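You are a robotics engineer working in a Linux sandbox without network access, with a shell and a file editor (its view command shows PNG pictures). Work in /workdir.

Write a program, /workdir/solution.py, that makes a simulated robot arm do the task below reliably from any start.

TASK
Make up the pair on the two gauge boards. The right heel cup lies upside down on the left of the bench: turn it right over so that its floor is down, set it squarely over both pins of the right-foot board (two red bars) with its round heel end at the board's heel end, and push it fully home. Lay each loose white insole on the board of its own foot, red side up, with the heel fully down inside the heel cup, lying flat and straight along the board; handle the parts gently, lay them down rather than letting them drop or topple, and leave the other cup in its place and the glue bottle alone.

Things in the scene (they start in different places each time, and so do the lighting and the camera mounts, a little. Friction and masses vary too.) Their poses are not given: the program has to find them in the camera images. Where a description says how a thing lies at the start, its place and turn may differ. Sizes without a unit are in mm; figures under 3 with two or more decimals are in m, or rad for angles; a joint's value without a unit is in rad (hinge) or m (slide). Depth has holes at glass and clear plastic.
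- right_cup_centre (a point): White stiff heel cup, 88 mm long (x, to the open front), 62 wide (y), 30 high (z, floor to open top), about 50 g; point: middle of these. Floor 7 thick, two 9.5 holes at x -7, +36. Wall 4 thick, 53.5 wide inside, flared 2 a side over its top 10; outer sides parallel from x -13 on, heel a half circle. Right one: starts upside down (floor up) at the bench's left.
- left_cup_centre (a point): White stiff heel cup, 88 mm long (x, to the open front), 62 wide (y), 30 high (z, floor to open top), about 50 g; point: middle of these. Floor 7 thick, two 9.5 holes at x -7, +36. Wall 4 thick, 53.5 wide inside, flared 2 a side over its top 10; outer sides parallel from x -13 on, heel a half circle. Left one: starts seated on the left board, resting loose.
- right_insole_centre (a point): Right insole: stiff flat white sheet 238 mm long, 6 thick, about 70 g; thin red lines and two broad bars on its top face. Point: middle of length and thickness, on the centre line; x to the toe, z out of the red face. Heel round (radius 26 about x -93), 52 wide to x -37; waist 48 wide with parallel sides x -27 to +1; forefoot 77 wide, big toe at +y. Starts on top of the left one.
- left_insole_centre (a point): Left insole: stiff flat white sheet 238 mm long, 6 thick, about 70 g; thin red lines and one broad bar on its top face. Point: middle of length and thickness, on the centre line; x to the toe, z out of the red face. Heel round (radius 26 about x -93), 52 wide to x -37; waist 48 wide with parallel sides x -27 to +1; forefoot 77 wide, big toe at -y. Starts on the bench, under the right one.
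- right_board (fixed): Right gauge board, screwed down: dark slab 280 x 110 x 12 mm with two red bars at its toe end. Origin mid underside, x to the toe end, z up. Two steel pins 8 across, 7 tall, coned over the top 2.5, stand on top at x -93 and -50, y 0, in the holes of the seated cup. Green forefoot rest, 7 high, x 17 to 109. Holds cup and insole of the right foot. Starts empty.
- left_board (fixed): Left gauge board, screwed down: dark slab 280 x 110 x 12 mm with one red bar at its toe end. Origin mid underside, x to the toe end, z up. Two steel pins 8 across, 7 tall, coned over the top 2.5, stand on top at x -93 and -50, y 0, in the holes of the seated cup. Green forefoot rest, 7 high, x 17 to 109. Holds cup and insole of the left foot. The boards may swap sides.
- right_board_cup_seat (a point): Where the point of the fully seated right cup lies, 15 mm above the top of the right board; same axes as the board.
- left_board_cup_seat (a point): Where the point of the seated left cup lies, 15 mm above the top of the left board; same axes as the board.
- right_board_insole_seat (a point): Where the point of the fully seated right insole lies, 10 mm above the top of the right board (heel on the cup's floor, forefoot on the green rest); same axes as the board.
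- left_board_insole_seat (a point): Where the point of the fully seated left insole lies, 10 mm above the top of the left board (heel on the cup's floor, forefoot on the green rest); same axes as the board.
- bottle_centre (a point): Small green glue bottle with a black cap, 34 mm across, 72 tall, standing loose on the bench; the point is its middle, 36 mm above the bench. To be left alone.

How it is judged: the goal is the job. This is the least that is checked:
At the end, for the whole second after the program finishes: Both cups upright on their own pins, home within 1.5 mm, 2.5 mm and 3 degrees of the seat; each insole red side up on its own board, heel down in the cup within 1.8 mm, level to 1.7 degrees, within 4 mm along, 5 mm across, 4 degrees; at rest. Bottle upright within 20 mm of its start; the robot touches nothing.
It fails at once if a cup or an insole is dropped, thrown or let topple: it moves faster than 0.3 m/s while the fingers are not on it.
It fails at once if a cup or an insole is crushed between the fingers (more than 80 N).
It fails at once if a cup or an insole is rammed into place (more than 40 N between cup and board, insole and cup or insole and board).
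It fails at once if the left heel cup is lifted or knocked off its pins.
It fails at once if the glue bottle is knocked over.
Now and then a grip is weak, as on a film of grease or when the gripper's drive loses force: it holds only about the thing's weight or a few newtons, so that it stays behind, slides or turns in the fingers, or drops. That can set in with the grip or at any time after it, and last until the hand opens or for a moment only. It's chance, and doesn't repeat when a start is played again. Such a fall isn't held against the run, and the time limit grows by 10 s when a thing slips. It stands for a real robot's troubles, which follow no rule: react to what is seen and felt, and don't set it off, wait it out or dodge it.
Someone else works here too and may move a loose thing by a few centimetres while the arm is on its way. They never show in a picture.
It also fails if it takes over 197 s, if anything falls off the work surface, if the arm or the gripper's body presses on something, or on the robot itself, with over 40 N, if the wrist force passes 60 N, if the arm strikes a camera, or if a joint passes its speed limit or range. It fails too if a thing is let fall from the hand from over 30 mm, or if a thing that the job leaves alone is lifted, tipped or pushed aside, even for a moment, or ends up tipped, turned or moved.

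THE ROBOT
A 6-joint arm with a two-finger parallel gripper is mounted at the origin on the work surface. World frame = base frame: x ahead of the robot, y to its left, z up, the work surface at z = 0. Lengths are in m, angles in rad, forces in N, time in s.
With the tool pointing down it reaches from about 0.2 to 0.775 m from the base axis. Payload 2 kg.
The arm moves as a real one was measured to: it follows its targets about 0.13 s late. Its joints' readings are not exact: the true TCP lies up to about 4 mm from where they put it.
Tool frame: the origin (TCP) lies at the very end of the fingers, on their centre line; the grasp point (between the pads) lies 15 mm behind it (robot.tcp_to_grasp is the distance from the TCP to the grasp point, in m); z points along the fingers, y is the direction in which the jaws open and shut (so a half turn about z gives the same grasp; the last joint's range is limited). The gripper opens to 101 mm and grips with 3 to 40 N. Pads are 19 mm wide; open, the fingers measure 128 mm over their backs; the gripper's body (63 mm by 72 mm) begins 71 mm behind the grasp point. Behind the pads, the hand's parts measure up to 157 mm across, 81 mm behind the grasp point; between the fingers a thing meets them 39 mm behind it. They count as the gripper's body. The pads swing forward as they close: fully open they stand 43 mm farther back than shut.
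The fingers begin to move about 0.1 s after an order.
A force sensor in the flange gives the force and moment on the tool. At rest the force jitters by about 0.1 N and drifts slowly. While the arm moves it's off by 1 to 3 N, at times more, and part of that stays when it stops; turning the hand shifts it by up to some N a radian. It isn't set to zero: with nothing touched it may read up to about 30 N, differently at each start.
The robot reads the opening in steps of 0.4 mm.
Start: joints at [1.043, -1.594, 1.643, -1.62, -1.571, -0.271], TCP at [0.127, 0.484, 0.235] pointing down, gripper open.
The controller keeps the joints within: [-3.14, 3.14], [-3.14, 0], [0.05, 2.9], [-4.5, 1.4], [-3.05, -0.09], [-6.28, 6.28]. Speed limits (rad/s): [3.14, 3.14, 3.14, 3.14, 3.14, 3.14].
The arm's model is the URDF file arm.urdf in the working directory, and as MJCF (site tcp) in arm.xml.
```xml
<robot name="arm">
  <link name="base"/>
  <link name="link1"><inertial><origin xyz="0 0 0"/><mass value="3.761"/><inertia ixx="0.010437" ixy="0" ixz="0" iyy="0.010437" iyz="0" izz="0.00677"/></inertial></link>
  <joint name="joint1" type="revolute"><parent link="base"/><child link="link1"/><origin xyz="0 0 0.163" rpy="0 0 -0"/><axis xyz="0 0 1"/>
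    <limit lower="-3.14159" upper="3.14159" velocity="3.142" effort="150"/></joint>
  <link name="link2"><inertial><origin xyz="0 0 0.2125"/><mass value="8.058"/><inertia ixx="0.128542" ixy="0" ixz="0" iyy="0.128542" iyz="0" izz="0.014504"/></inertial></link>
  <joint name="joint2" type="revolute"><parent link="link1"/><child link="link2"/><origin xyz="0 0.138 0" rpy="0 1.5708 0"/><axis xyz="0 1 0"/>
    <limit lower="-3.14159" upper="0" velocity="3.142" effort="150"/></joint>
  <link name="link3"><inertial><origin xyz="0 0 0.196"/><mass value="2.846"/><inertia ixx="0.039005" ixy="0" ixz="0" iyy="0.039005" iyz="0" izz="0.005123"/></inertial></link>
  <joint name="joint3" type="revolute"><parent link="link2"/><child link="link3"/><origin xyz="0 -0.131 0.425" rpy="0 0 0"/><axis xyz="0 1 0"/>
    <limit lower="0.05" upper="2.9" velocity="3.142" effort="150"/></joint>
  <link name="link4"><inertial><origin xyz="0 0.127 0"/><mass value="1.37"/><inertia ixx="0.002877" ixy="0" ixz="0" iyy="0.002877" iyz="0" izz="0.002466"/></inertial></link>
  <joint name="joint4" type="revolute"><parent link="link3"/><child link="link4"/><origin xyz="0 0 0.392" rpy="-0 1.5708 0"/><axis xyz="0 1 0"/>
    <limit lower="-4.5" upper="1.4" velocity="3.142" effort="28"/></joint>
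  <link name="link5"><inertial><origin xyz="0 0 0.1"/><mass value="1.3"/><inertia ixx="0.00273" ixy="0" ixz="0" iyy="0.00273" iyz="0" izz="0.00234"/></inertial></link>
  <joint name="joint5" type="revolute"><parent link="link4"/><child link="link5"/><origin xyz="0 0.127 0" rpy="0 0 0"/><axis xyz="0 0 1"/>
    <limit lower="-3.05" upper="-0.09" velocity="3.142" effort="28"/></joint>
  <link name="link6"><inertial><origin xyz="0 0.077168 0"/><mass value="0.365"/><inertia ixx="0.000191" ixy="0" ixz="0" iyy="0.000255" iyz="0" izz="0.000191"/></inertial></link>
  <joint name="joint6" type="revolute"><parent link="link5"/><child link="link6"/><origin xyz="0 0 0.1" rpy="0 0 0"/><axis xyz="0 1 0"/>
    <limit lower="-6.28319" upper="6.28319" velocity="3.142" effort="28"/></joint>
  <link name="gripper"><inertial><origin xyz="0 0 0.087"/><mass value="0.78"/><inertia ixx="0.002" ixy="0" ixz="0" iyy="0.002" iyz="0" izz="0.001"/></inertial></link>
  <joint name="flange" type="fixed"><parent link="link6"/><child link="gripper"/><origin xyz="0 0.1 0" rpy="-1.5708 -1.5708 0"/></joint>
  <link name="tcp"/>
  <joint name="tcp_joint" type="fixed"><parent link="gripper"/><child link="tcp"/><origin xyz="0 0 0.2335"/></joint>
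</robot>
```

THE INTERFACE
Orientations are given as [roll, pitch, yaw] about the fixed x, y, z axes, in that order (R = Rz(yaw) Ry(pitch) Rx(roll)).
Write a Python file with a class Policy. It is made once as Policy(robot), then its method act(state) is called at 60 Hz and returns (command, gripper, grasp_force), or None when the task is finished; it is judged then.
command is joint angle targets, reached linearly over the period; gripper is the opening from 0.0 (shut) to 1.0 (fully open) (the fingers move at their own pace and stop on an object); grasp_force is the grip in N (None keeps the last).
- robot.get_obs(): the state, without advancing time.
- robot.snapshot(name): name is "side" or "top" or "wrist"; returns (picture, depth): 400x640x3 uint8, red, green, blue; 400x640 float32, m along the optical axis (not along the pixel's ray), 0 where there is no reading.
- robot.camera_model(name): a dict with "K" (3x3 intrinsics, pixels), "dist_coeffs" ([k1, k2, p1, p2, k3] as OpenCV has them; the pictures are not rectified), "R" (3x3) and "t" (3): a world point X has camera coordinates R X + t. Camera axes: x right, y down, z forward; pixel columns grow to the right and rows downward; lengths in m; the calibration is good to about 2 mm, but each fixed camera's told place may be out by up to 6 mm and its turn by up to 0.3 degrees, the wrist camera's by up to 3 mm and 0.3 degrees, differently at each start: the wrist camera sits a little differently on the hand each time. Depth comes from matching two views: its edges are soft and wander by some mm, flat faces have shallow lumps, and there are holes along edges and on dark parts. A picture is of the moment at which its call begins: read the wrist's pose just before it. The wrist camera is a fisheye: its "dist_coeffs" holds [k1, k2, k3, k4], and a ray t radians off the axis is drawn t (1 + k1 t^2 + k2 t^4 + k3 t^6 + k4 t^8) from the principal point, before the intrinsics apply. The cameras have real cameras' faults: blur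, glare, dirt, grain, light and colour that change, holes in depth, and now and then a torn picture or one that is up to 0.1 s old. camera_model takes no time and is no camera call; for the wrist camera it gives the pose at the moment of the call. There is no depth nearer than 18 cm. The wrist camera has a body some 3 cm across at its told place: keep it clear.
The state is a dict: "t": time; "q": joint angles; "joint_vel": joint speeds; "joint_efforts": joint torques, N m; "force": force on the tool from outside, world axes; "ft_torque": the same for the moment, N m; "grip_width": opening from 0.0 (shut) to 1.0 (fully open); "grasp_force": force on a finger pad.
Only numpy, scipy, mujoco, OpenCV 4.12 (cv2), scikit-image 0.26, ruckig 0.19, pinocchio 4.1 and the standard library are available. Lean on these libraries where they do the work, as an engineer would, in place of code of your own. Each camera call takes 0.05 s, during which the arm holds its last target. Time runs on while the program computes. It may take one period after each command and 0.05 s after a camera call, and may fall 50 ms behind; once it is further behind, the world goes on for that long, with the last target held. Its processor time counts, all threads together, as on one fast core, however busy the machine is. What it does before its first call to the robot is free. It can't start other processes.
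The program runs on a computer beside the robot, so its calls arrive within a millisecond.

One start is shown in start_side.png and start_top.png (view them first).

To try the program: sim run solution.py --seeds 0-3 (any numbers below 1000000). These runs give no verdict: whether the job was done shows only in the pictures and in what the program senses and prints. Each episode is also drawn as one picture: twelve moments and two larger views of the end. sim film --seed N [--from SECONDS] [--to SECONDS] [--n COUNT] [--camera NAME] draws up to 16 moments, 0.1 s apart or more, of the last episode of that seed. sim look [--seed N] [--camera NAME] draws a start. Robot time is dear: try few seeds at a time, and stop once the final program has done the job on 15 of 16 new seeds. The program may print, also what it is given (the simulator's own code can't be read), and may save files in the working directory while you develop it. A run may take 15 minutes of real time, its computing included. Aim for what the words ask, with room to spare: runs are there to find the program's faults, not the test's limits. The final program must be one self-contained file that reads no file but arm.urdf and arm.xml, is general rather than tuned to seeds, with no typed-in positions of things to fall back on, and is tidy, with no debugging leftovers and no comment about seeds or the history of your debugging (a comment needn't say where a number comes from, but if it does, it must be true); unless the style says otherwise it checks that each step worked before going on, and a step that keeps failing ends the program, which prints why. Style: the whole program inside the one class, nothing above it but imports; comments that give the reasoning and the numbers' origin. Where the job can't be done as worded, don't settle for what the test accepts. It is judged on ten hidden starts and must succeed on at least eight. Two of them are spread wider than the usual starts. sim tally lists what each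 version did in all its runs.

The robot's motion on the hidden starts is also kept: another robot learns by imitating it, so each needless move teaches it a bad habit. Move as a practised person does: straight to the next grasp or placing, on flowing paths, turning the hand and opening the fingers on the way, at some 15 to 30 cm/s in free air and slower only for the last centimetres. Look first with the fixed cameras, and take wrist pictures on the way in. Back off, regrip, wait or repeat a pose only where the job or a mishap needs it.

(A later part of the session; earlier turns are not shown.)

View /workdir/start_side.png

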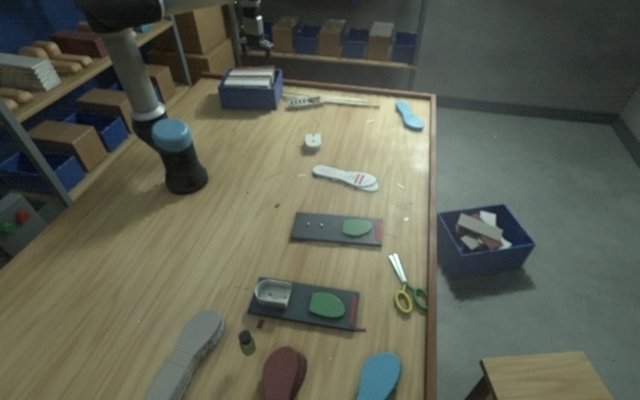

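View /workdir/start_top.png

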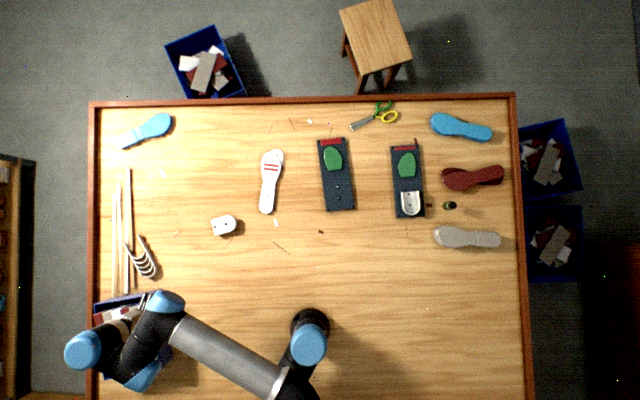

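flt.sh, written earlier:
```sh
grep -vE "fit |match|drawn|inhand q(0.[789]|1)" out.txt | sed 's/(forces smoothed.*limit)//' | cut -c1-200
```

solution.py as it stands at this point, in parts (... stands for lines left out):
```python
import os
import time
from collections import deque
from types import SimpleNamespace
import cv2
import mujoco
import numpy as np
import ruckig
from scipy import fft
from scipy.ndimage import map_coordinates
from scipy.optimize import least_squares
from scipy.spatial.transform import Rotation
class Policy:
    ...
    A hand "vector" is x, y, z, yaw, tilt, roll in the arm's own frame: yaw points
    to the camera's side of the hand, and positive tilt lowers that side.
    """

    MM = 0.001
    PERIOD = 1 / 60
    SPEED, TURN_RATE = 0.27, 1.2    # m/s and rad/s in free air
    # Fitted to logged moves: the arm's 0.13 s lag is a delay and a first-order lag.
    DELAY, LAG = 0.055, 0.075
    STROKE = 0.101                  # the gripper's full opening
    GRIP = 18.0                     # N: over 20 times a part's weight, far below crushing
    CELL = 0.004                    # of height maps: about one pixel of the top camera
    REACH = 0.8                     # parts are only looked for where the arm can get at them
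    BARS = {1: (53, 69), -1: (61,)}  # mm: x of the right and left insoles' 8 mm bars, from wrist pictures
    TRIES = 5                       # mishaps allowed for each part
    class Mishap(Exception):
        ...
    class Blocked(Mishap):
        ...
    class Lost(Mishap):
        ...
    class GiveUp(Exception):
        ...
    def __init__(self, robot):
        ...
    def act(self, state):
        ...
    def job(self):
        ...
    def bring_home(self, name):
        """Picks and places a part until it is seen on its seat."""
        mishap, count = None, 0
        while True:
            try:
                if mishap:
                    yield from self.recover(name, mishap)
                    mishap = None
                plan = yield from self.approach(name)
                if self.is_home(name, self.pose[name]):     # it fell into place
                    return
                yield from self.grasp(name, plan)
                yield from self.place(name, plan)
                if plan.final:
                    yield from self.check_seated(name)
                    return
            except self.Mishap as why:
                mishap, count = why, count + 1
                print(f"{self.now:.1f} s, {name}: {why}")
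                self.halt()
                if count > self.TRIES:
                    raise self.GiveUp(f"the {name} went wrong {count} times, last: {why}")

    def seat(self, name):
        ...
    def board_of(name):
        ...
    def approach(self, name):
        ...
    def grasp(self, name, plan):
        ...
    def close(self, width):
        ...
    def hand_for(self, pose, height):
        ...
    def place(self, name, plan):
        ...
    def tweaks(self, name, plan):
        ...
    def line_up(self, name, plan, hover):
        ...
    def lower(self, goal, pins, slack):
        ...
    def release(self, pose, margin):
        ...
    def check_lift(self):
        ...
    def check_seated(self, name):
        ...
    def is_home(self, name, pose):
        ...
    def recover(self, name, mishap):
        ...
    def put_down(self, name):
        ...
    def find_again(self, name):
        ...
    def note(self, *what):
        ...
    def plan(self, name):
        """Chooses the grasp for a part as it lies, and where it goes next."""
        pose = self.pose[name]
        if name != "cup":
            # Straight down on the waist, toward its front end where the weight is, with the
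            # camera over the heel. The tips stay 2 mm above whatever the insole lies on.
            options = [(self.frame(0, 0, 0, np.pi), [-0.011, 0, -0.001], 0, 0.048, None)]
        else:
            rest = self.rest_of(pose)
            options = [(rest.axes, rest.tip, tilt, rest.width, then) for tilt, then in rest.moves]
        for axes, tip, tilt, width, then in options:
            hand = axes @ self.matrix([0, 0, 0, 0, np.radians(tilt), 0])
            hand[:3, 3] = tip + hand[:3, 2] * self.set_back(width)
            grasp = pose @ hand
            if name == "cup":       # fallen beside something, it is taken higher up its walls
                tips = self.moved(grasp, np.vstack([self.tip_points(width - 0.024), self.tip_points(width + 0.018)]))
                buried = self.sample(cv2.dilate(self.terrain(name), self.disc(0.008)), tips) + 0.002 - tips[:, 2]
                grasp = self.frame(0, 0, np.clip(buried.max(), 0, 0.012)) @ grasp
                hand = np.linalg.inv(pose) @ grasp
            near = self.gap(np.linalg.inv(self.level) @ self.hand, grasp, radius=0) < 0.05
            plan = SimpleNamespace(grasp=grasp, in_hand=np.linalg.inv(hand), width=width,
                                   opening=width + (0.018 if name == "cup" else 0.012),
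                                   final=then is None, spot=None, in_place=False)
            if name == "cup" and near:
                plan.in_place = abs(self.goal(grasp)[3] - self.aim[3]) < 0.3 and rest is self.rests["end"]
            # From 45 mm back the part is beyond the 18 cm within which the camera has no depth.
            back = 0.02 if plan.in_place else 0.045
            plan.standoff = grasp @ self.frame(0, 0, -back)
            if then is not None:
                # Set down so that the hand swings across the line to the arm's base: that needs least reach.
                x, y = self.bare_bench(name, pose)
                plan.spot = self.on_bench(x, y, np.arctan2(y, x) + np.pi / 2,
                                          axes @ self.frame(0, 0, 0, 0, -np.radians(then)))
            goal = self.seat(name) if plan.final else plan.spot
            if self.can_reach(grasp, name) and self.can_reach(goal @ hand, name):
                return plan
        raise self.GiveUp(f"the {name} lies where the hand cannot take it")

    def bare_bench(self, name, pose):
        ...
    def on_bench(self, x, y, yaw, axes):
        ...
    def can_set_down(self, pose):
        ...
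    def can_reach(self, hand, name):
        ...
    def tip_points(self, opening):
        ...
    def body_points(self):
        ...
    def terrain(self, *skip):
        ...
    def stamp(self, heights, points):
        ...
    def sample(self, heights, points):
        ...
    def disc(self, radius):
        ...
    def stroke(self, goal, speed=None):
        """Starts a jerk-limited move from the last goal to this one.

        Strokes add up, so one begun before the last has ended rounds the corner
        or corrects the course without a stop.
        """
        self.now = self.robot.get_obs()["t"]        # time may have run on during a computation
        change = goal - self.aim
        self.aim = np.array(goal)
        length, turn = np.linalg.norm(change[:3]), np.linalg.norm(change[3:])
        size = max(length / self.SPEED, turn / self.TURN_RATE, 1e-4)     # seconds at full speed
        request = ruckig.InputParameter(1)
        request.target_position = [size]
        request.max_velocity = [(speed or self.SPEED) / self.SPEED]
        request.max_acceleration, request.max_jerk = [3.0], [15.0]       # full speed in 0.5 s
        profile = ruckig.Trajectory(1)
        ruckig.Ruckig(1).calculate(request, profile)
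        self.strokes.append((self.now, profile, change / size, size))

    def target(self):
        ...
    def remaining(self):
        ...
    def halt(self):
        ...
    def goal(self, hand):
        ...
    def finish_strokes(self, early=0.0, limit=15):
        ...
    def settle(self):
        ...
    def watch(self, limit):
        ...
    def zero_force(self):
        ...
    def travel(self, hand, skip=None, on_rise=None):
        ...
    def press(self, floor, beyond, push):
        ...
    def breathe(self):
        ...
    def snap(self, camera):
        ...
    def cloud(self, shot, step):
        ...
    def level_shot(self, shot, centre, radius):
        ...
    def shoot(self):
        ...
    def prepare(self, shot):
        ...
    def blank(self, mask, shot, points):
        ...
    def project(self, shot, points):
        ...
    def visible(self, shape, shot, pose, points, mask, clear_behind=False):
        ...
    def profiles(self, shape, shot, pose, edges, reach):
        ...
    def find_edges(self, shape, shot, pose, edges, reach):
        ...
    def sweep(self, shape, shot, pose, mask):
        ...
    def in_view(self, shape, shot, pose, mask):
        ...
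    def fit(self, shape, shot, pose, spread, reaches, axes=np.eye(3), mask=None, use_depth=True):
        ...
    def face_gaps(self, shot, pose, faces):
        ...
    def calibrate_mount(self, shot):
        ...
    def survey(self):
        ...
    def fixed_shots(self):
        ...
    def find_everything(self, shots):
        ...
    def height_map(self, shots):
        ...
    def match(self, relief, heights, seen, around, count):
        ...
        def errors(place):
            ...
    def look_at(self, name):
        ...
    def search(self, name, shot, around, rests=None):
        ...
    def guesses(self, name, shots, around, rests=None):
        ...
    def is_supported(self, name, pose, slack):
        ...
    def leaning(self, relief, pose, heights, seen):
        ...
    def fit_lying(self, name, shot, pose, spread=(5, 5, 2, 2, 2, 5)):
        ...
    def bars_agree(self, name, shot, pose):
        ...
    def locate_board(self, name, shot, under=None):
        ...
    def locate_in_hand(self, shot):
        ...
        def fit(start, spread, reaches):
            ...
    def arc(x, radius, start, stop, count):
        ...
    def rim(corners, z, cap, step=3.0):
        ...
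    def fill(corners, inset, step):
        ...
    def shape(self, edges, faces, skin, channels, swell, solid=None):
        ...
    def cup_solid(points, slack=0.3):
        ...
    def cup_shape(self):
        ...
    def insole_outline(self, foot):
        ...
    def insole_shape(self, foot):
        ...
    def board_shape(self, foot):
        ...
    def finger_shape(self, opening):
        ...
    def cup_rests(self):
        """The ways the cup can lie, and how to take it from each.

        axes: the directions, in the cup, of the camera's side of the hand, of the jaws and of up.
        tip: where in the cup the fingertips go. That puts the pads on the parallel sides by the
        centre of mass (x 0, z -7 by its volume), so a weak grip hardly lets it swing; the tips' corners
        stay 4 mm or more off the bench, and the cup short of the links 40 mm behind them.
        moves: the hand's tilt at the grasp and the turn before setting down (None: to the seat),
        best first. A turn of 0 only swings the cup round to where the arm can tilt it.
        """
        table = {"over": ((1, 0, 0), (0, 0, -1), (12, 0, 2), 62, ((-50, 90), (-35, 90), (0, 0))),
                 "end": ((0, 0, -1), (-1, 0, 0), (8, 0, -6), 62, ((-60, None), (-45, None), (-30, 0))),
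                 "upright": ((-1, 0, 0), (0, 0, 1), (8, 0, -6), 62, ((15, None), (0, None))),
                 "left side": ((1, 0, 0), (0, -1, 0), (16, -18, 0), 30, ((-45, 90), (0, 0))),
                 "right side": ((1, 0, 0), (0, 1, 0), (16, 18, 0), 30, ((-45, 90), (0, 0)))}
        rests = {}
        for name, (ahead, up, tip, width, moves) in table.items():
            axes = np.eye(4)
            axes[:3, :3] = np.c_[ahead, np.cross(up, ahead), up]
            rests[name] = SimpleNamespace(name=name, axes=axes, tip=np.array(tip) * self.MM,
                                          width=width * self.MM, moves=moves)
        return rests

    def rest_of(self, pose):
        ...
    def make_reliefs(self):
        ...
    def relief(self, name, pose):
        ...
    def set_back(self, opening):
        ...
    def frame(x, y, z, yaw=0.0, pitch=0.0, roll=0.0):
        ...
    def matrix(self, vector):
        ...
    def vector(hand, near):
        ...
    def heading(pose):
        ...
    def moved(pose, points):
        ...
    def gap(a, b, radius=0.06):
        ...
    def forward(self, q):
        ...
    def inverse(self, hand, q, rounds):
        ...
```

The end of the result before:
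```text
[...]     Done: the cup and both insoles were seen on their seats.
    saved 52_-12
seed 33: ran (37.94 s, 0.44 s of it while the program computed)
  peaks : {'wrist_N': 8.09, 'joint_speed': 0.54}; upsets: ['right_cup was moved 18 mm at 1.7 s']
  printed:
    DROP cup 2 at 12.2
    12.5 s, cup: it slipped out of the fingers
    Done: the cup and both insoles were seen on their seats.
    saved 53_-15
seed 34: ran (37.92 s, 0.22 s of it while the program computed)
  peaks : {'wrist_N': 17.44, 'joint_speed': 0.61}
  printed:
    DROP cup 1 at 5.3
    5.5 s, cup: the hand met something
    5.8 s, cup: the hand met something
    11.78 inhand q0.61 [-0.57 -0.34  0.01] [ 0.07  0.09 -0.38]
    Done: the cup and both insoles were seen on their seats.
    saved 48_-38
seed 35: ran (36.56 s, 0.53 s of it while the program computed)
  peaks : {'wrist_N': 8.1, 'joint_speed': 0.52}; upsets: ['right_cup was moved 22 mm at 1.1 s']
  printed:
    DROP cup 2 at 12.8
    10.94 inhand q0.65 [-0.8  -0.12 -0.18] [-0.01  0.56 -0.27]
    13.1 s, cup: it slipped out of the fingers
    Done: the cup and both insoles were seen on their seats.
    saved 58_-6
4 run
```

```bash
cd /workdir && (cat dev.py; echo "WHICH=[3,4];SALT=0"; cat droptail.py) > p2.py; sim run p2.py --seeds 40-45 > out.txt; sh flt.sh | grep -vE "pressed|PRESS|home \["
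```

```text
seed 40: ran (37.16 s, 0.36 s of it while the program computed)
  peaks : {'wrist_N': 7.81, 'joint_speed': 0.48}
  printed:
    DROP left insole 4 at 27.6
    27.9 s, left insole: it slipped out of the fingers
    Done: the cup and both insoles were seen on their seats.
    saved 53_-11
seed 41: ran (38.78 s, 0.28 s of it while the program computed)
  peaks : {'wrist_N': 7.23, 'joint_speed': 0.62}; upsets: ['right_cup was moved 15 mm at 1.0 s']
  printed:
    10.88 inhand q0.63 [-0.63 -0.01  0.12] [ 0.09  0.22 -0.32]
    DROP left insole 4 at 32.0
    31.3 s, left insole: it stayed behind
    Done: the cup and both insoles were seen on their seats.
    saved 54_-34
seed 42: ran (39.22 s, 0.25 s of it while the program computed)
  peaks : {'wrist_N': 8.29, 'joint_speed': 0.44}
  printed:
    DROP left insole 4 at 30.7
    31.0 s, left insole: it slipped out of the fingers
    Done: the cup and both insoles were seen on their seats.
    saved 45_-33
seed 43: ran (32.73 s, 0.22 s of it while the program computed)
  peaks : {'wrist_N': 7.62, 'joint_speed': 0.53}
  printed:
    DROP left insole 4 at 29.0
    29.3 s, left insole: it slipped out of the fingers
    Done: the cup and both insoles were seen on their seats.
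    saved 52_-31
seed 44: ran (39.64 s, 0.14 s of it while the program computed)
  peaks : {'wrist_N': 6.68, 'joint_speed': 0.59}
  printed:
    DROP right insole 3 at 22.2
    22.5 s, right insole: it slipped out of the fingers
    25.9 s, right insole: it stayed behind
    28.23 inhand q0.64 [-0.98  0.25  1.35] [ 0.02 -2.35  0.38]
    Done: the cup and both insoles were seen on their seats.
    saved 49_-21
seed 45: ran (41.23 s, 0.08 s of it while the program computed)
  peaks : {'wrist_N': 8.09, 'joint_speed': 0.45}
  printed:
    DROP left insole 4 at 32.8
    33.1 s, left insole: it slipped out of the fingers
    Done: the cup and both insoles were seen on their seats.
    saved 49_-38
6 run
```

```bash
cd /workdir && cat off1.py | head -50; ls data | head -80; ls data | wc -l; sim --help 2>&1 | head -30
```

View /workdir/start_top.png

```text
import pickle,glob,os,time,numpy as np,cv2
from solution import Policy
np.set_printoptions(precision=2,suppress=True,linewidth=170)
class R:
    def __init__(s,d): s.d=d;s.k=0
    def get_obs(s): return s.d['obs']
    def camera_model(s,n): return s.d[n][0][0]
    def snapshot(s,n): s.k+=1;return s.d[n][s.k%3][1:]
class P(Policy):
    def note(s,k,*a):
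        if k=='match': print('   ',a[0],[(round(c,2),(T[:2,3]*1e3).astype(int).tolist(),int(np.degrees(np.arctan2(T[1,0],T[0,0])))) for c,T in a[1]])
        if k=='fit': print('   fit q %.2f'%a[3],a[6][:3]*1e3,np.degrees(a[6][3:6]),a[6][6].round(2))
if __name__=='__main__':
  for f in sorted(glob.glob('data/start*'),key=os.path.getmtime):
    d=pickle.load(open(f,'rb'));t0=time.time();p=P(R(d));t1=time.time();p.state=d['obs'];p.now=0;p.hand=p.forward(d['obs']['q']);p.aim=p.vector(p.hand,np.zeros(6))
    n=sum(1 for _ in p.survey());t2=time.time();pl=p.plan('cup');print(f,round(t1-t0,2),round(t2-t1,2),n,round(time.time()-t2,3),np.degrees(p.goal(pl.grasp)[3:]),pl.spot[:3,3])
cal0.npy
he0.npy
probe1.pkl
raw_45_-33_0.pkl
raw_47_-38_0.pkl
raw_48_-38_0.pkl
raw_49_-15_0.pkl
raw_49_-21_0.pkl
raw_49_-38_0.pkl
raw_50_-18_0.pkl
raw_52_-12_0.pkl
raw_52_-31_0.pkl
raw_53_-11_0.pkl
raw_53_-12_0.pkl
raw_53_-15_0.pkl
raw_53_-15_30.pkl
raw_54_-34_0.pkl
raw_55_-22_0.pkl
raw_58_-6_0.pkl
run_45_-33.pkl
run_47_-38.pkl
run_48_-38.pkl
run_49_-15.pkl
run_49_-21.pkl
run_49_-38.pkl
run_50_-18.pkl
run_52_-12.pkl
run_52_-31.pkl
run_53_-11.pkl
run_53_-12.pkl
run_53_-15.pkl
run_54_-34.pkl
run_55_-22.pkl
run_58_-6.pkl
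start_0_1228.pkl
start_10_5342.pkl
start_11_5315.pkl
start_1_1716.pkl
start_2_1714.pkl
start_3_1713.pkl
start_4_1715.pkl
start_5_3619.pkl
start_6_3593.pkl
start_7_3622.pkl
start_8_3625.pkl
start_9_5327.pkl
touch_10570.pkl
touch_10571.pkl
touch_10573.pkl
touch_10579.pkl
touch_12425.pkl
touch_12428.pkl
touch_12431.pkl
touch_12434.pkl
54
usage: sim [-h] {run,look,film,tally} ...

positional arguments:
  {run,look,film,tally}

options:
  -h, --help            show this help message and exit
```

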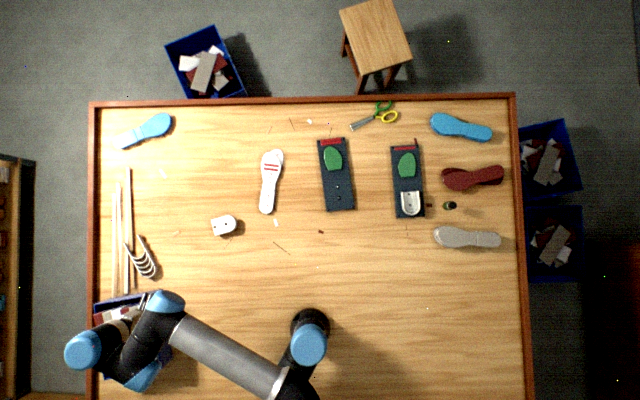

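```bash
cd /workdir && cat > wide.py <<'E'
import pickle,glob,os,time,numpy as np,cv2
from off1 import R
from solution import Policy
np.set_printoptions(precision=2,suppress=True,linewidth=170)
for f in sorted(glob.glob('data/start*'),key=os.path.getmtime):
    d=pickle.load(open(f,'rb'));p=Policy(R(d));p.state=d['obs'];p.now=0;p.hand=p.forward(d['obs']['q']);p.aim=p.vector(p.hand,np.zeros(6))
    for _ in p.survey(): pass
    print({k:(int(v[0,3]*1e3),int(v[1,3]*1e3),int(np.degrees(np.arctan2(v[1,0],v[0,0])))) for k,v in p.pose.items() if k!='left insole'})
rng=np.random.default_rng(0); a0=p.aim.copy(); h0=p.hand.copy(); bad=0
for i in range(400):
    p.aim=a0.copy(); p.hand=h0; p.level=np.eye(4)
    ys=[rng.uniform(-.16,-.02),rng.uniform(-.45,-.3)]; rng.shuffle(ys)
    for n,y in zip(('left board','right board'),ys): p.pose[n]=p.frame(rng.uniform(.4,.66),y,0,np.radians(rng.uniform(-30,30)))
    p.pose['right insole']=p.frame(rng.uniform(.38,.66),rng.uniform(.1,.2),.009,np.radians(rng.uniform(-35,35)))
    p.pose['left insole']=p.frame(0,0,-.006)@p.pose['right insole']
    p.pose['cup']=p.on_bench(rng.uniform(.25,.6),rng.uniform(.3,.5),rng.uniform(-np.pi,np.pi),p.rests['over'].axes)
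    p.fixtures=np.zeros_like(p.fixtures)
    for n in ('left board','right board'): p.stamp(p.fixtures,p.moved(p.pose[n],p.shapes[n].skin))
    st={k:(int(v[0,3]*1e3),int(v[1,3]*1e3),int(np.degrees(np.arctan2(v[1,0],v[0,0])))) for k,v in p.pose.items() if k!='left insole'}
    q=np.array(d['obs']['q']); seq=[]; worst=0; q6=0
    def go(h):
        global q,worst,q6
        g=p.goal(h); s=p.aim.copy(); ch=g-s; T=max(np.linalg.norm(ch[:3])/p.SPEED,np.linalg.norm(ch[3:])/p.TURN_RATE,.01)
        for sh in np.linspace(0,1,30)[1:]:
            n=p.inverse(p.matrix(s+sh*ch),q,5); worst=max(worst,np.abs(n-q).max()/(T/29)); q=n; q6=max(q6,abs(q[5]))
            lo,hi=p.arm.jnt_range.T
            if np.any(q<lo+.03) or np.any(q>hi-.03) or p.gap(p.forward(q),p.matrix(s+sh*ch))>.001: raise p.GiveUp('path %s'%q)
        p.aim=g; p.hand=h
    try:
        for n in ('cup','right insole','left insole'):
            for k in range(5):
                pl=p.plan(n); go(pl.standoff); go(pl.grasp); goal=p.seat(n) if pl.final else pl.spot
                go(goal@np.linalg.inv(pl.in_hand)); p.pose[n]=goal; seq.append(n[0])
                if pl.final: break
            else: raise p.GiveUp('loop')
        if len(seq)>4 or worst>2.4 or q6>5.8: print(i,''.join(seq),'%.1f %.1f'%(worst,q6),st)
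    except p.GiveUp as e: bad+=1; print(i,'FAIL',seq,e,st)
print(bad)
E
python3 wide.py > w.txt; head -12 w.txt; grep -c FAIL w.txt; grep FAIL w.txt | head -20; grep -v FAIL w.txt | tail -n +13 | wc -l;  grep -v FAIL w.txt | tail -n +13 | head -30
```

```text
{'left board': (657, 17, -7), 'right board': (486, -272, 2), 'cup': (475, 361, 145), 'right insole': (622, 216, -15)}
{'left board': (510, -287, 1), 'right board': (597, -30, -4), 'cup': (434, 437, 115), 'right insole': (623, 101, 0)}
{'left board': (645, -2, -5), 'right board': (565, -219, -5), 'cup': (545, 362, 153), 'right insole': (587, 241, -3)}
{'left board': (471, -206, 6), 'right board': (558, 3, 0), 'cup': (525, 364, 91), 'right insole': (571, 219, 28)}
{'left board': (622, -10, -5), 'right board': (528, -224, -4), 'cup': (458, 528, 165), 'right insole': (528, 251, 31)}
{'left board': (648, -51, -2), 'right board': (518, -204, -1), 'cup': (622, 309, 105), 'right insole': (540, 97, 1)}
{'left board': (490, -172, -2), 'right board': (594, -19, 4), 'cup': (544, 318, 145), 'right insole': (641, 196, -9)}
{'left board': (467, -401, -2), 'right board': (642, -65, -6), 'cup': (485, 491, 123), 'right insole': (443, 251, 14)}
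{'left board': (547, 0, 3), 'right board': (510, -253, -1), 'cup': (471, 464, 131), 'right insole': (548, 166, 8)}
{'left board': (518, -115, -4), 'right board': (468, -299, 5), 'cup': (457, 328, 93), 'right insole': (594, 96, -6)}
{'left board': (530, 18, -6), 'right board': (498, -378, -4), 'cup': (472, 278, 138), 'right insole': (661, 160, 14)}
{'left board': (500, -205, 3), 'right board': (547, -53, 6), 'cup': (446, 318, 101), 'right insole': (639, 194, 16)}
77
4 FAIL ['c', 'c', 'c', 'c', 'c'] loop {'left board': (415, -414, -9), 'right board': (439, -49, -2), 'cup': (391, 339, -147), 'right insole': (602, 123, -31)}
30 FAIL ['c', 'c', 'c', 'c', 'c'] loop {'left board': (535, -437, -4), 'right board': (410, -58, -18), 'cup': (537, 378, -11), 'right insole': (644, 116, 24)}
32 FAIL [] path [ 0.34 -0.26  0.01 -0.76 -1.31 -2.75] {'left board': (401, -131, -10), 'right board': (657, -309, -14), 'cup': (585, 443, 172), 'right insole': (612, 117, 6)}
53 FAIL ['c', 'c', 'c', 'c', 'c'] loop {'left board': (495, -430, -7), 'right board': (463, -93, -12), 'cup': (582, 306, -156), 'right insole': (497, 196, -2)}
54 FAIL ['c', 'c', 'c', 'c', 'c'] loop {'left board': (549, -350, 17), 'right board': (486, -156, -15), 'cup': (280, 447, 129), 'right insole': (583, 147, -24)}
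63 FAIL ['c', 'c', 'c', 'c', 'c'] loop {'left board': (653, -405, -8), 'right board': (421, -99, 9), 'cup': (393, 387, 178), 'right insole': (580, 137, -20)}
67 FAIL ['c', 'c', 'c', 'c', 'c'] loop {'left board': (524, -335, 2), 'right board': (476, -133, -2), 'cup': (513, 399, 123), 'right insole': (392, 180, 28)}
68 FAIL ['c', 'c', 'c', 'c', 'c'] loop {'left board': (484, -350, 21), 'right board': (400, -159, 7), 'cup': (323, 425, -1), 'right insole': (464, 162, -17)}
75 FAIL ['c', 'c', 'c', 'c', 'c'] loop {'left board': (576, -344, 16), 'right board': (420, -64, -23), 'cup': (426, 425, -152), 'right insole': (619, 135, 4)}
78 FAIL [] path [ 0.39 -0.28  0.1  -0.55 -1.56 -3.14] {'left board': (578, -112, -7), 'right board': (636, -351, 19), 'cup': (526, 354, -153), 'right insole': (619, 110, -14)}
83 FAIL ['c', 'c', 'c', 'c', 'c'] loop {'left board': (410, -383, -18), 'right board': (423, -48, -9), 'cup': (409, 321, -73), 'right insole': (571, 159, 11)}
88 FAIL ['c', 'c', 'c', 'c', 'c'] loop {'left board': (436, -364, 18), 'right board': (463, -145, -26), 'cup': (540, 379, 131), 'right insole': (548, 114, -31)}
95 FAIL ['c', 'c', 'c', 'c', 'c'] loop {'left board': (416, -309, 2), 'right board': (457, -73, 12), 'cup': (312, 396, -132), 'right insole': (608, 124, 25)}
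98 FAIL [] path [ 0.63 -0.17 -0.12 -0.5  -1.85 -3.42] {'left board': (484, -384, 7), 'right board': (540, -62, -25), 'cup': (524, 396, -109), 'right insole': (477, 156, 33)}
104 FAIL ['c', 'c', 'c', 'c', 'c'] loop {'left board': (611, -397, -21), 'right board': (421, -53, -2), 'cup': (380, 476, -59), 'right insole': (466, 100, 1)}
106 FAIL ['c', 'c', 'c', 'c', 'c'] loop {'left board': (408, -414, 29), 'right board': (463, -107, -27), 'cup': (506, 487, -37), 'right insole': (555, 155, -7)}
108 FAIL ['c', 'c', 'c', 'c', 'c'] loop {'left board': (516, -445, 1), 'right board': (432, -82, -2), 'cup': (423, 459, -85), 'right insole': (598, 170, -9)}
112 FAIL ['c', 'c', 'c', 'c', 'c'] loop {'left board': (532, -408, 28), 'right board': (469, -37, 9), 'cup': (426, 491, 140), 'right insole': (592, 114, 25)}
118 FAIL [] path [ 0.47 -0.29  0.06 -0.75 -1.6  -3.19] {'left board': (624, -328, 17), 'right board': (522, -32, 3), 'cup': (569, 419, -144), 'right insole': (504, 105, -12)}
124 FAIL [] path [ 0.36 -0.05 -0.18 -0.35 -1.4  -2.99] {'left board': (464, -88, 24), 'right board': (402, -352, 28), 'cup': (513, 402, -172), 'right insole': (421, 123, 16)}
83
6 ccrl 2.7 3.8 {'left board': (646, -356, -2), 'right board': (597, -100, 0), 'cup': (507, 442, 155), 'right insole': (528, 178, -5)}
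9 ccrl 4.7 4.8 {'left board': (533, -336, 25), 'right board': (417, -157, 20), 'cup': (588, 412, -86), 'right insole': (398, 134, -4)}
10 ccrl 2.4 3.9 {'left board': (432, -316, -12), 'right board': (552, -126, 3), 'cup': (394, 463, 45), 'right insole': (606, 156, -14)}
17 ccrl 2.4 4.5 {'left board': (502, -436, 22), 'right board': (522, -58, 24), 'cup': (275, 314, 132), 'right insole': (594, 191, -26)}
29 ccrl 3.4 5.1 {'left board': (404, -124, 4), 'right board': (449, -439, 28), 'cup': (331, 449, 51), 'right insole': (410, 145, -7)}
46 ccrl 2.8 4.3 {'left board': (500, -120, 6), 'right board': (572, -310, 9), 'cup': (528, 417, -132), 'right insole': (403, 158, 16)}
56 ccrl 3.0 4.6 {'left board': (503, -447, 0), 'right board': (451, -42, 25), 'cup': (550, 393, 118), 'right insole': (435, 156, 6)}
61 ccrl 2.5 3.9 {'left board': (611, -406, -24), 'right board': (637, -31, 16), 'cup': (374, 447, 33), 'right insole': (435, 129, 6)}
65 ccrl 3.1 4.0 {'left board': (486, -394, -5), 'right board': (625, -157, -3), 'cup': (338, 464, 51), 'right insole': (627, 157, -5)}
69 cccrl 1.3 3.9 {'left board': (629, -317, 2), 'right board': (583, -133, -2), 'cup': (335, 304, 56), 'right insole': (604, 183, 18)}
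72 ccrl 3.5 4.2 {'left board': (487, -28, 15), 'right board': (598, -367, 3), 'cup': (588, 428, 147), 'right insole': (428, 138, -14)}
73 ccrl 2.9 4.1 {'left board': (547, -385, -8), 'right board': (518, -118, 5), 'cup': (418, 421, -146), 'right insole': (387, 133, -34)}
77 ccrl 2.5 4.4 {'left board': (566, -80, -19), 'right board': (614, -431, 10), 'cup': (444, 454, 76), 'right insole': (643, 162, -19)}
80 cccrl 1.2 3.8 {'left board': (513, -158, 6), 'right board': (621, -325, -12), 'cup': (273, 308, 18), 'right insole': (454, 104, -16)}
82 ccrl 3.0 4.1 {'left board': (535, -429, 4), 'right board': (534, -105, 6), 'cup': (339, 361, 21), 'right insole': (625, 150, -8)}
84 ccrl 2.4 3.8 {'left board': (614, -88, -4), 'right board': (619, -375, -14), 'cup': (257, 347, 133), 'right insole': (643, 111, 18)}
85 ccrl 2.4 4.5 {'left board': (641, -310, 18), 'right board': (502, -110, 21), 'cup': (535, 327, 131), 'right insole': (507, 112, 24)}
87 ccrl 2.6 4.4 {'left board': (481, -307, 15), 'right board': (474, -96, 16), 'cup': (554, 364, -5), 'right insole': (384, 112, -16)}
89 ccrl 2.9 4.1 {'left board': (422, -55, -19), 'right board': (528, -419, -8), 'cup': (385, 450, 68), 'right insole': (612, 146, 3)}
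96 ccrl 2.5 4.2 {'left board': (482, -393, 1), 'right board': (569, -116, 17), 'cup': (441, 475, 56), 'right insole': (462, 105, -18)}
97 ccrl 2.5 4.6 {'left board': (529, -445, -10), 'right board': (490, -74, 27), 'cup': (474, 353, 74), 'right insole': (425, 108, -13)}
99 ccrl 2.8 3.9 {'left board': (551, -443, -4), 'right board': (571, -122, 1), 'cup': (594, 315, -170), 'right insole': (496, 135, -32)}
100 ccrl 2.6 5.0 {'left board': (439, -429, -9), 'right board': (403, -129, 25), 'cup': (504, 352, -2), 'right insole': (469, 184, 32)}
101 ccrl 2.8 3.9 {'left board': (615, -345, 2), 'right board': (570, -50, -8), 'cup': (524, 301, 42), 'right insole': (433, 169, -34)}
114 ccrl 3.5 3.7 {'left board': (641, -31, -10), 'right board': (483, -343, -28), 'cup': (479, 493, -156), 'right insole': (576, 110, -31)}
117 ccrl 2.4 3.9 {'left board': (608, -147, 8), 'right board': (646, -425, -8), 'cup': (315, 375, 57), 'right insole': (499, 128, 21)}
122 ccrl 2.5 3.7 {'left board': (576, -449, -16), 'right board': (572, -25, -17), 'cup': (521, 360, 149), 'right insole': (491, 132, -17)}
129 ccrl 3.1 4.4 {'left board': (429, -376, -27), 'right board': (490, -57, 20), 'cup': (434, 349, 49), 'right insole': (511, 111, -32)}
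131 ccrl 3.7 5.0 {'left board': (563, -125, -22), 'right board': (455, -415, 24), 'cup': (523, 389, 169), 'right insole': (412, 122, 28)}
132 ccrl 2.6 3.7 {'left board': (519, -360, -15), 'right board': (587, -114, -18), 'cup': (560, 360, -161), 'right insole': (628, 189, 18)}
```

```bash
cd /workdir && cat > wide2.py <<'E'
import pickle,glob,os,time,numpy as np,cv2
from off1 import R
from solution import Policy
np.set_printoptions(precision=2,suppress=True,linewidth=170)
f=sorted(glob.glob('data/start*'))[0]
d=pickle.load(open(f,'rb'));p=Policy(R(d));p.state=d['obs'];p.now=0;p.hand=p.forward(d['obs']['q']);p.aim=p.vector(p.hand,np.zeros(6))
for _ in p.survey(): pass
p.pose['cup']=p.on_bench(.5,.35,2.2,p.rests['end'].axes)
for n in('left insole','right insole'): p.pose[n]=p.frame(.6,.2,.006)
rest=p.rests['end']
for x,y,yaw in((.6,-.05,0),(.52,-.05,0),(.5,-.05,0),(.476,-.133,0),(.45,-.05,0),(.4,-.05,0),(.72,-.05,0)):
  p.pose['right board']=p.frame(x,y,0,yaw);p.fixtures*=0;p.stamp(p.fixtures,p.moved(p.pose['right board'],p.shapes['right board'].skin))
  for tilt in(-60,-45,-70,-80):
    hand=rest.axes@p.matrix([0,0,0,0,np.radians(tilt),0]);hand[:3,3]=rest.tip+hand[:3,2]*p.set_back(.062)
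    h=p.seat('cup')@hand;v=p.vector(h,p.aim);az=np.arctan2(v[1],v[0])
    q=p.inverse(h,[az-.25,-1.4,1.8,-2,-1.57,az-v[3]],15)
    print(x,y,tilt,np.degrees(v[3:]),q,p.can_reach(h,'cup'),'grasp',p.can_reach(p.pose['cup']@hand,'cup'), p.arm_data.body('link4').xpos)
E
python3 wide2.py; grep -n "geom" arm.xml | head -30
```

```text
0.6 -0.05 -60 [180.  30.   0.] [-0.51 -1.48  2.48 -3.04 -1.32 -3.6 ] True grasp True [0.59 0.   0.27]
0.6 -0.05 -45 [180.  45.   0.] [-0.63 -1.29  2.68 -3.64 -1.14 -3.62] True grasp True [0.55 0.04 0.31]
0.6 -0.05 -70 [180.  20.   0.] [-0.45 -1.48  2.33 -2.74 -1.42 -3.57] True grasp True [ 0.62 -0.01  0.23]
0.6 -0.05 -80 [180.  10.   0.] [-0.4  -1.43  2.16 -2.46 -1.5  -3.53] True grasp True [ 0.65 -0.03  0.19]
0.52 -0.05 -60 [180.  30.   0.] [-0.66 -1.7   2.69 -2.98 -1.26 -3.74] True grasp True [0.59 0.   0.27]
0.52 -0.05 -45 [180.  45.   0.] [-0.88 -1.45  2.92 -3.61 -0.99 -3.85] False grasp True [0.55 0.04 0.31]
0.52 -0.05 -70 [180.  20.   0.] [-0.56 -1.69  2.53 -2.71 -1.39 -3.67] True grasp True [ 0.62 -0.01  0.23]
0.52 -0.05 -80 [180.  10.   0.] [-0.48 -1.62  2.37 -2.47 -1.49 -3.62] True grasp True [ 0.65 -0.03  0.19]
0.5 -0.05 -60 [180.  30.   0.] [-0.72 -1.79  2.73 -2.93 -1.24 -3.79] False grasp True [0.59 0.   0.27]
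0.5 -0.05 -45 [180.  45.   0.] [-0.98 -1.56  2.98 -3.51 -0.94 -3.96] False grasp True [0.55 0.04 0.31]
0.5 -0.05 -70 [180.  20.   0.] [-0.6  -1.75  2.57 -2.68 -1.38 -3.71] True grasp True [ 0.62 -0.01  0.23]
0.5 -0.05 -80 [180.  10.   0.] [-0.51 -1.68  2.41 -2.46 -1.49 -3.64] True grasp True [ 0.65 -0.03  0.19]
0.476 -0.133 -60 [180.  30.   0.] [-1.03 -1.83  2.71 -2.75 -1.13 -4.1 ] False grasp True [0.59 0.   0.27]
0.476 -0.133 -45 [180.  45.   0.] [-1.33 -1.82  2.92 -2.9  -0.81 -4.38] False grasp True [0.55 0.04 0.31]
0.476 -0.133 -70 [180.  20.   0.] [-0.87 -1.77  2.56 -2.59 -1.31 -3.98] True grasp True [ 0.62 -0.01  0.23]
0.476 -0.133 -80 [180.  10.   0.] [-0.74 -1.69  2.42 -2.42 -1.45 -3.88] True grasp True [ 0.65 -0.03  0.19]
0.45 -0.05 -60 [180.  30.   0.] [-0.9  -2.09  2.84 -2.66 -1.17 -3.97] False grasp True [0.59 0.   0.27]
0.45 -0.05 -45 [180.  45.   0.] [-1.4  -2.94  2.98 -1.78 -0.8  -4.47] False grasp True [0.55 0.04 0.31]
0.45 -0.05 -70 [180.  20.   0.] [-0.71 -1.95  2.68 -2.57 -1.34 -3.83] True grasp True [ 0.62 -0.01  0.23]
0.45 -0.05 -80 [180.  10.   0.] [-0.59 -1.83  2.52 -2.41 -1.47 -3.72] True grasp True [ 0.65 -0.03  0.19]
0.4 -0.05 -60 [180.  30.   0.] [-1.22 -2.68  2.87 -1.95 -1.08 -4.31] False grasp True [0.59 0.   0.27]
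0.4 -0.05 -45 [180.  45.   0.] [-1.95 -3.53  2.48 -1.26 -0.82 -5.4 ] False grasp True [0.55 0.04 0.31]
0.4 -0.05 -70 [180.  20.   0.] [-0.89 -2.25  2.76 -2.31 -1.3  -4.01] False grasp True [ 0.62 -0.01  0.23]
0.4 -0.05 -80 [180.  10.   0.] [-0.7  -2.03  2.62 -2.3  -1.46 -3.84] True grasp True [ 0.65 -0.03  0.19]
0.72 -0.05 -60 [180.  30.   0.] [-0.38 -1.24  2.16 -2.98 -1.38 -3.48] True grasp True [0.59 0.   0.27]
0.72 -0.05 -45 [180.  45.   0.] [-0.45 -1.13  2.34 -3.51 -1.26 -3.47] True grasp True [0.55 0.04 0.31]
0.72 -0.05 -70 [180.  20.   0.] [-0.35 -1.23  2.   -2.67 -1.45 -3.47] True grasp True [ 0.62 -0.01  0.23]
0.72 -0.05 -80 [180.  10.   0.] [-0.31 -1.18  1.83 -2.38 -1.52 -3.45] True grasp True [ 0.65 -0.03  0.19]
```

```bash
cd /workdir && cat > e.py <<'E'
exec(open('ed.py').read())
rep('''((-50, 90), (-35, 90), (0, 0))),''','''((-50, 90), (-35, 90), (0, 0), (30, 0))),''')
rep('''((-60, None), (-45, None), (-30, 0))),''','''
                         ((-60, None), (-70, None), (-78, None), (-45, None), (-30, 0))),''')
rep('''(8, 0, -6), 62, \n''','''(8, 0, -6), 62,\n''')
rep('''            if self.can_reach(grasp, name) and self.can_reach(goal @ hand, name):
''','''            if all(self.can_reach(at, name) for at in (grasp, self.frame(0, 0, 0.02) @ plan.standoff, goal @ hand)):
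''')
rep('''        change = goal - self.aim
        self.aim = np.array(goal)
        length, turn = np.linalg.norm(change[:3]), np.linalg.norm(change[3:])
        size = max(length / self.SPEED, turn / self.TURN_RATE, 1e-4)     # seconds at full speed
''','''        change = goal - self.aim
        way = [self.inverse(self.matrix(self.aim), self.joints, 6)]
        for share in np.arange(1, 9) / 8:
            way.append(self.inverse(self.matrix(self.aim + share * change), way[-1], 3))
        self.aim = np.array(goal)
        length, turn = np.linalg.norm(change[:3]), np.linalg.norm(change[3:])
        swing = 8 * np.abs(np.diff(way, axis=0)).max()
        size = max(length / self.SPEED, turn / self.TURN_RATE, swing / self.JOINT_RATE, 1e-4)   # s at full speed
''')
rep('''    # Fitted to logged moves''','''    JOINT_RATE = 1.9                # rad/s: 60 % of the limit, as strokes may overlap
    # Fitted to logged moves''')
rep('''        mishap, count = None, 0
        while True:
            try:''','''        mishap, count = None, 0
        for _ in range(self.TRIES + 8):     # the cup may have to be set down on its way, again after mishaps
            try:''')
rep('''times, last: {why}")
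''','''times, last: {why}")
        raise self.GiveUp(f"the {name} cannot be turned so that the arm can seat it")
''')
save()
E
python3 e.py; sed -i 's/ or worst>2.4 / or worst>5 /' wide.py; python3 wide.py > w.txt; grep -c FAIL w.txt; grep FAIL w.txt | head -40; grep -v FAIL w.txt | tail -n +13 | wc -l;  grep -v FAIL w.txt | tail -n +13 | head -40
```

```text
0
21
32 cccrl 1.5 3.6 {'left board': (401, -131, -10), 'right board': (657, -309, -14), 'cup': (585, 443, 172), 'right insole': (612, 117, 6)}
69 cccrl 1.3 3.9 {'left board': (629, -317, 2), 'right board': (583, -133, -2), 'cup': (335, 304, 56), 'right insole': (604, 183, 18)}
80 cccrl 1.2 3.8 {'left board': (513, -158, 6), 'right board': (621, -325, -12), 'cup': (273, 308, 18), 'right insole': (454, 104, -16)}
114 cccrl 1.5 3.7 {'left board': (641, -31, -10), 'right board': (483, -343, -28), 'cup': (479, 493, -156), 'right insole': (576, 110, -31)}
118 cccrl 2.0 4.1 {'left board': (624, -328, 17), 'right board': (522, -32, 3), 'cup': (569, 419, -144), 'right insole': (504, 105, -12)}
127 cccrl 1.5 4.9 {'left board': (623, -139, 15), 'right board': (485, -414, 26), 'cup': (594, 441, -108), 'right insole': (620, 138, 6)}
134 cccrl 1.8 4.0 {'left board': (402, -446, -11), 'right board': (521, -81, -8), 'cup': (323, 316, 38), 'right insole': (526, 102, 31)}
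171 cccrl 2.4 4.2 {'left board': (657, -344, 3), 'right board': (514, -75, 12), 'cup': (592, 409, -161), 'right insole': (635, 102, -32)}
212 cccrl 1.5 4.7 {'left board': (489, -75, 15), 'right board': (528, -425, 19), 'cup': (492, 485, -154), 'right insole': (478, 140, -15)}
216 cccrl 1.6 4.1 {'left board': (514, -439, 1), 'right board': (479, -150, -28), 'cup': (283, 328, 62), 'right insole': (627, 128, 0)}
282 cccrl 1.2 4.0 {'left board': (475, -101, -9), 'right board': (511, -389, -16), 'cup': (271, 344, 37), 'right insole': (623, 140, -12)}
307 cccrl 1.4 4.4 {'left board': (459, -64, 16), 'right board': (597, -417, 9), 'cup': (271, 340, 48), 'right insole': (392, 143, -16)}
333 cccrl 1.7 3.9 {'left board': (569, -114, -4), 'right board': (471, -438, -22), 'cup': (577, 352, -151), 'right insole': (644, 169, 30)}
337 cccrl 1.6 3.6 {'left board': (591, -149, -13), 'right board': (586, -325, -21), 'cup': (599, 488, -150), 'right insole': (584, 112, 6)}
341 cccrl 1.7 4.4 {'left board': (504, -448, 19), 'right board': (649, -54, -15), 'cup': (255, 319, 18), 'right insole': (646, 146, -31)}
351 cccrl 1.7 4.4 {'left board': (515, -32, -26), 'right board': (654, -350, 18), 'cup': (595, 324, -142), 'right insole': (449, 179, -30)}
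360 cccrl 1.2 4.8 {'left board': (621, -142, 8), 'right board': (541, -312, 27), 'cup': (255, 347, 45), 'right insole': (575, 188, 14)}
375 cccrl 1.5 4.3 {'left board': (535, -444, 15), 'right board': (619, -124, -11), 'cup': (563, 465, -114), 'right insole': (400, 126, -1)}
389 cccrl 1.7 4.1 {'left board': (411, -361, 0), 'right board': (617, -129, -28), 'cup': (275, 306, 29), 'right insole': (613, 196, -28)}
392 cccrl 1.5 3.8 {'left board': (453, -130, 6), 'right board': (536, -317, -19), 'cup': (558, 495, 179), 'right insole': (522, 188, 22)}
0
```

```bash
cd /workdir && cat > wide3.py <<'E'
import pickle,glob,os,time,numpy as np,cv2
from off1 import R
from solution import Policy
from scipy import ndimage as ni
np.set_printoptions(precision=2,suppress=True,linewidth=170)
def rep(p,fx,pose):
    lab,n=ni.label(fx>.06)
    for k in range(1,n+1):
        m=lab==k; c=np.array([p.map_x[m].mean(),p.map_y[m].mean(),0])
        o=min([(p.moved(np.linalg.inv(pose[b]),c)[:2]*1e3) for b in('left board','right board')],key=lambda v:abs(v[1]))
        if abs(o[1])<300: print('  tall',m.sum(),(c[:2]*1e3).astype(int),o.astype(int),int(fx[m].max()*1e3),end='')
    print()
for f in sorted(glob.glob('data/start*'),key=os.path.getmtime):
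    d=pickle.load(open(f,'rb'));p=Policy(R(d));p.state=d['obs'];p.now=0;p.hand=p.forward(d['obs']['q']);p.aim=p.vector(p.hand,np.zeros(6))
    for _ in p.survey(): pass
    rep(p,p.fixtures,p.pose)
for f in glob.glob('data/run*'):
    d=pickle.load(open(f,'rb'))
    if np.ndim(d.get('fixtures',0)): rep(p,d['fixtures'],d['pose'])
p.fixtures*=0
for r in np.arange(.7,.86,.02): print(round(r,2),[p.can_reach(p.matrix([r,0,z,np.pi,0,0]),'cup') for z in(0,.07)])
E
python3 wide3.py
```

```text
  tall 41 [ 581 -455] [  85 -186] 82
  tall 37 [ 650 -458] [ 136 -173] 82
  tall 37 [ 679 -422] [ 133 -190] 81
  tall 48 [ 590 -401] [  95 -207] 79
  tall 37 [ 640 -428] [ 127 -194] 79
  tall 34 [ 652 -407] [ 138 -199] 81
  tall 37 [ 604 -455] [ 127 -277] 82
  tall 599 [ 320 -587] [-137 -193] 65  tall 47 [ 667 -449] [202 -37] 82
  tall 44 [ 599 -441] [  92 -185] 83
  tall 645 [ 317 -594] [-178 -280] 67  tall 33 [ 567 -456] [  83 -165] 81
  tall 655 [ 320 -591] [-160 -226] 66  tall 39 [ 648 -521] [ 160 -130] 80
  tall 27 [ 595 -450] [  80 -250] 81
  tall 613 [ 322 -592] [-183 -210] 65  tall 42 [ 636 -574] [ 132 -213] 82
  tall 642 [ 319 -590] [-130 -265] 66  tall 42 [ 619 -446] [ 162 -107] 80
  tall 633 [ 318 -598] [-184 -203] 67  tall 33 [ 634 -470] [ 144 -111] 82
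  tall 623 [ 315 -592] [-239 -175] 68  tall 47 [ 632 -525] [  83 -146] 82
  tall 605 [ 321 -594] [-181 -295] 67  tall 47 [ 580 -435] [  69 -124] 82
  tall 42 [ 580 -428] [ 114 -272] 82
  tall 648 [ 318 -591] [-227 -240] 67  tall 48 [ 630 -453] [  89 -113] 82
  tall 43 [ 617 -420] [ 132 -208] 81
  tall 647 [ 322 -593] [-150 -251] 66  tall 38 [ 616 -421] [ 156 -104] 81
  tall 37 [ 591 -424] [  16 -203] 82
  tall 633 [ 318 -598] [-177 -205] 67  tall 33 [ 634 -470] [ 150 -112] 82
  tall 629 [ 320 -582] [-269 -274] 66  tall 48 [ 672 -448] [  78 -129] 78
  tall 522 [ 319 -597] [-216 -240] 67  tall 1 [ 296 -600] [-240 -243] 60  tall 2 [ 606 -476] [  69 -120] 60  tall 2 [ 614 -480] [  77 -124] 63  tall 29 [ 620 -463] [  84 -107] 76
  tall 593 [ 319 -598] [-177 -209] 66  tall 30 [ 677 -445] [185 -68] 80
  tall 560 [ 319 -585] [-146 -231] 65  tall 27 [ 652 -487] [ 175 -103] 77  tall 1 [ 660 -476] [181 -91] 62
0.7 [True, True]
0.72 [True, True]
0.74 [True, True]
0.76 [True, True]
0.78 [True, True]
0.8 [True, True]
0.82 [True, True]
0.84 [True, True]
0.86 [True, True]
```

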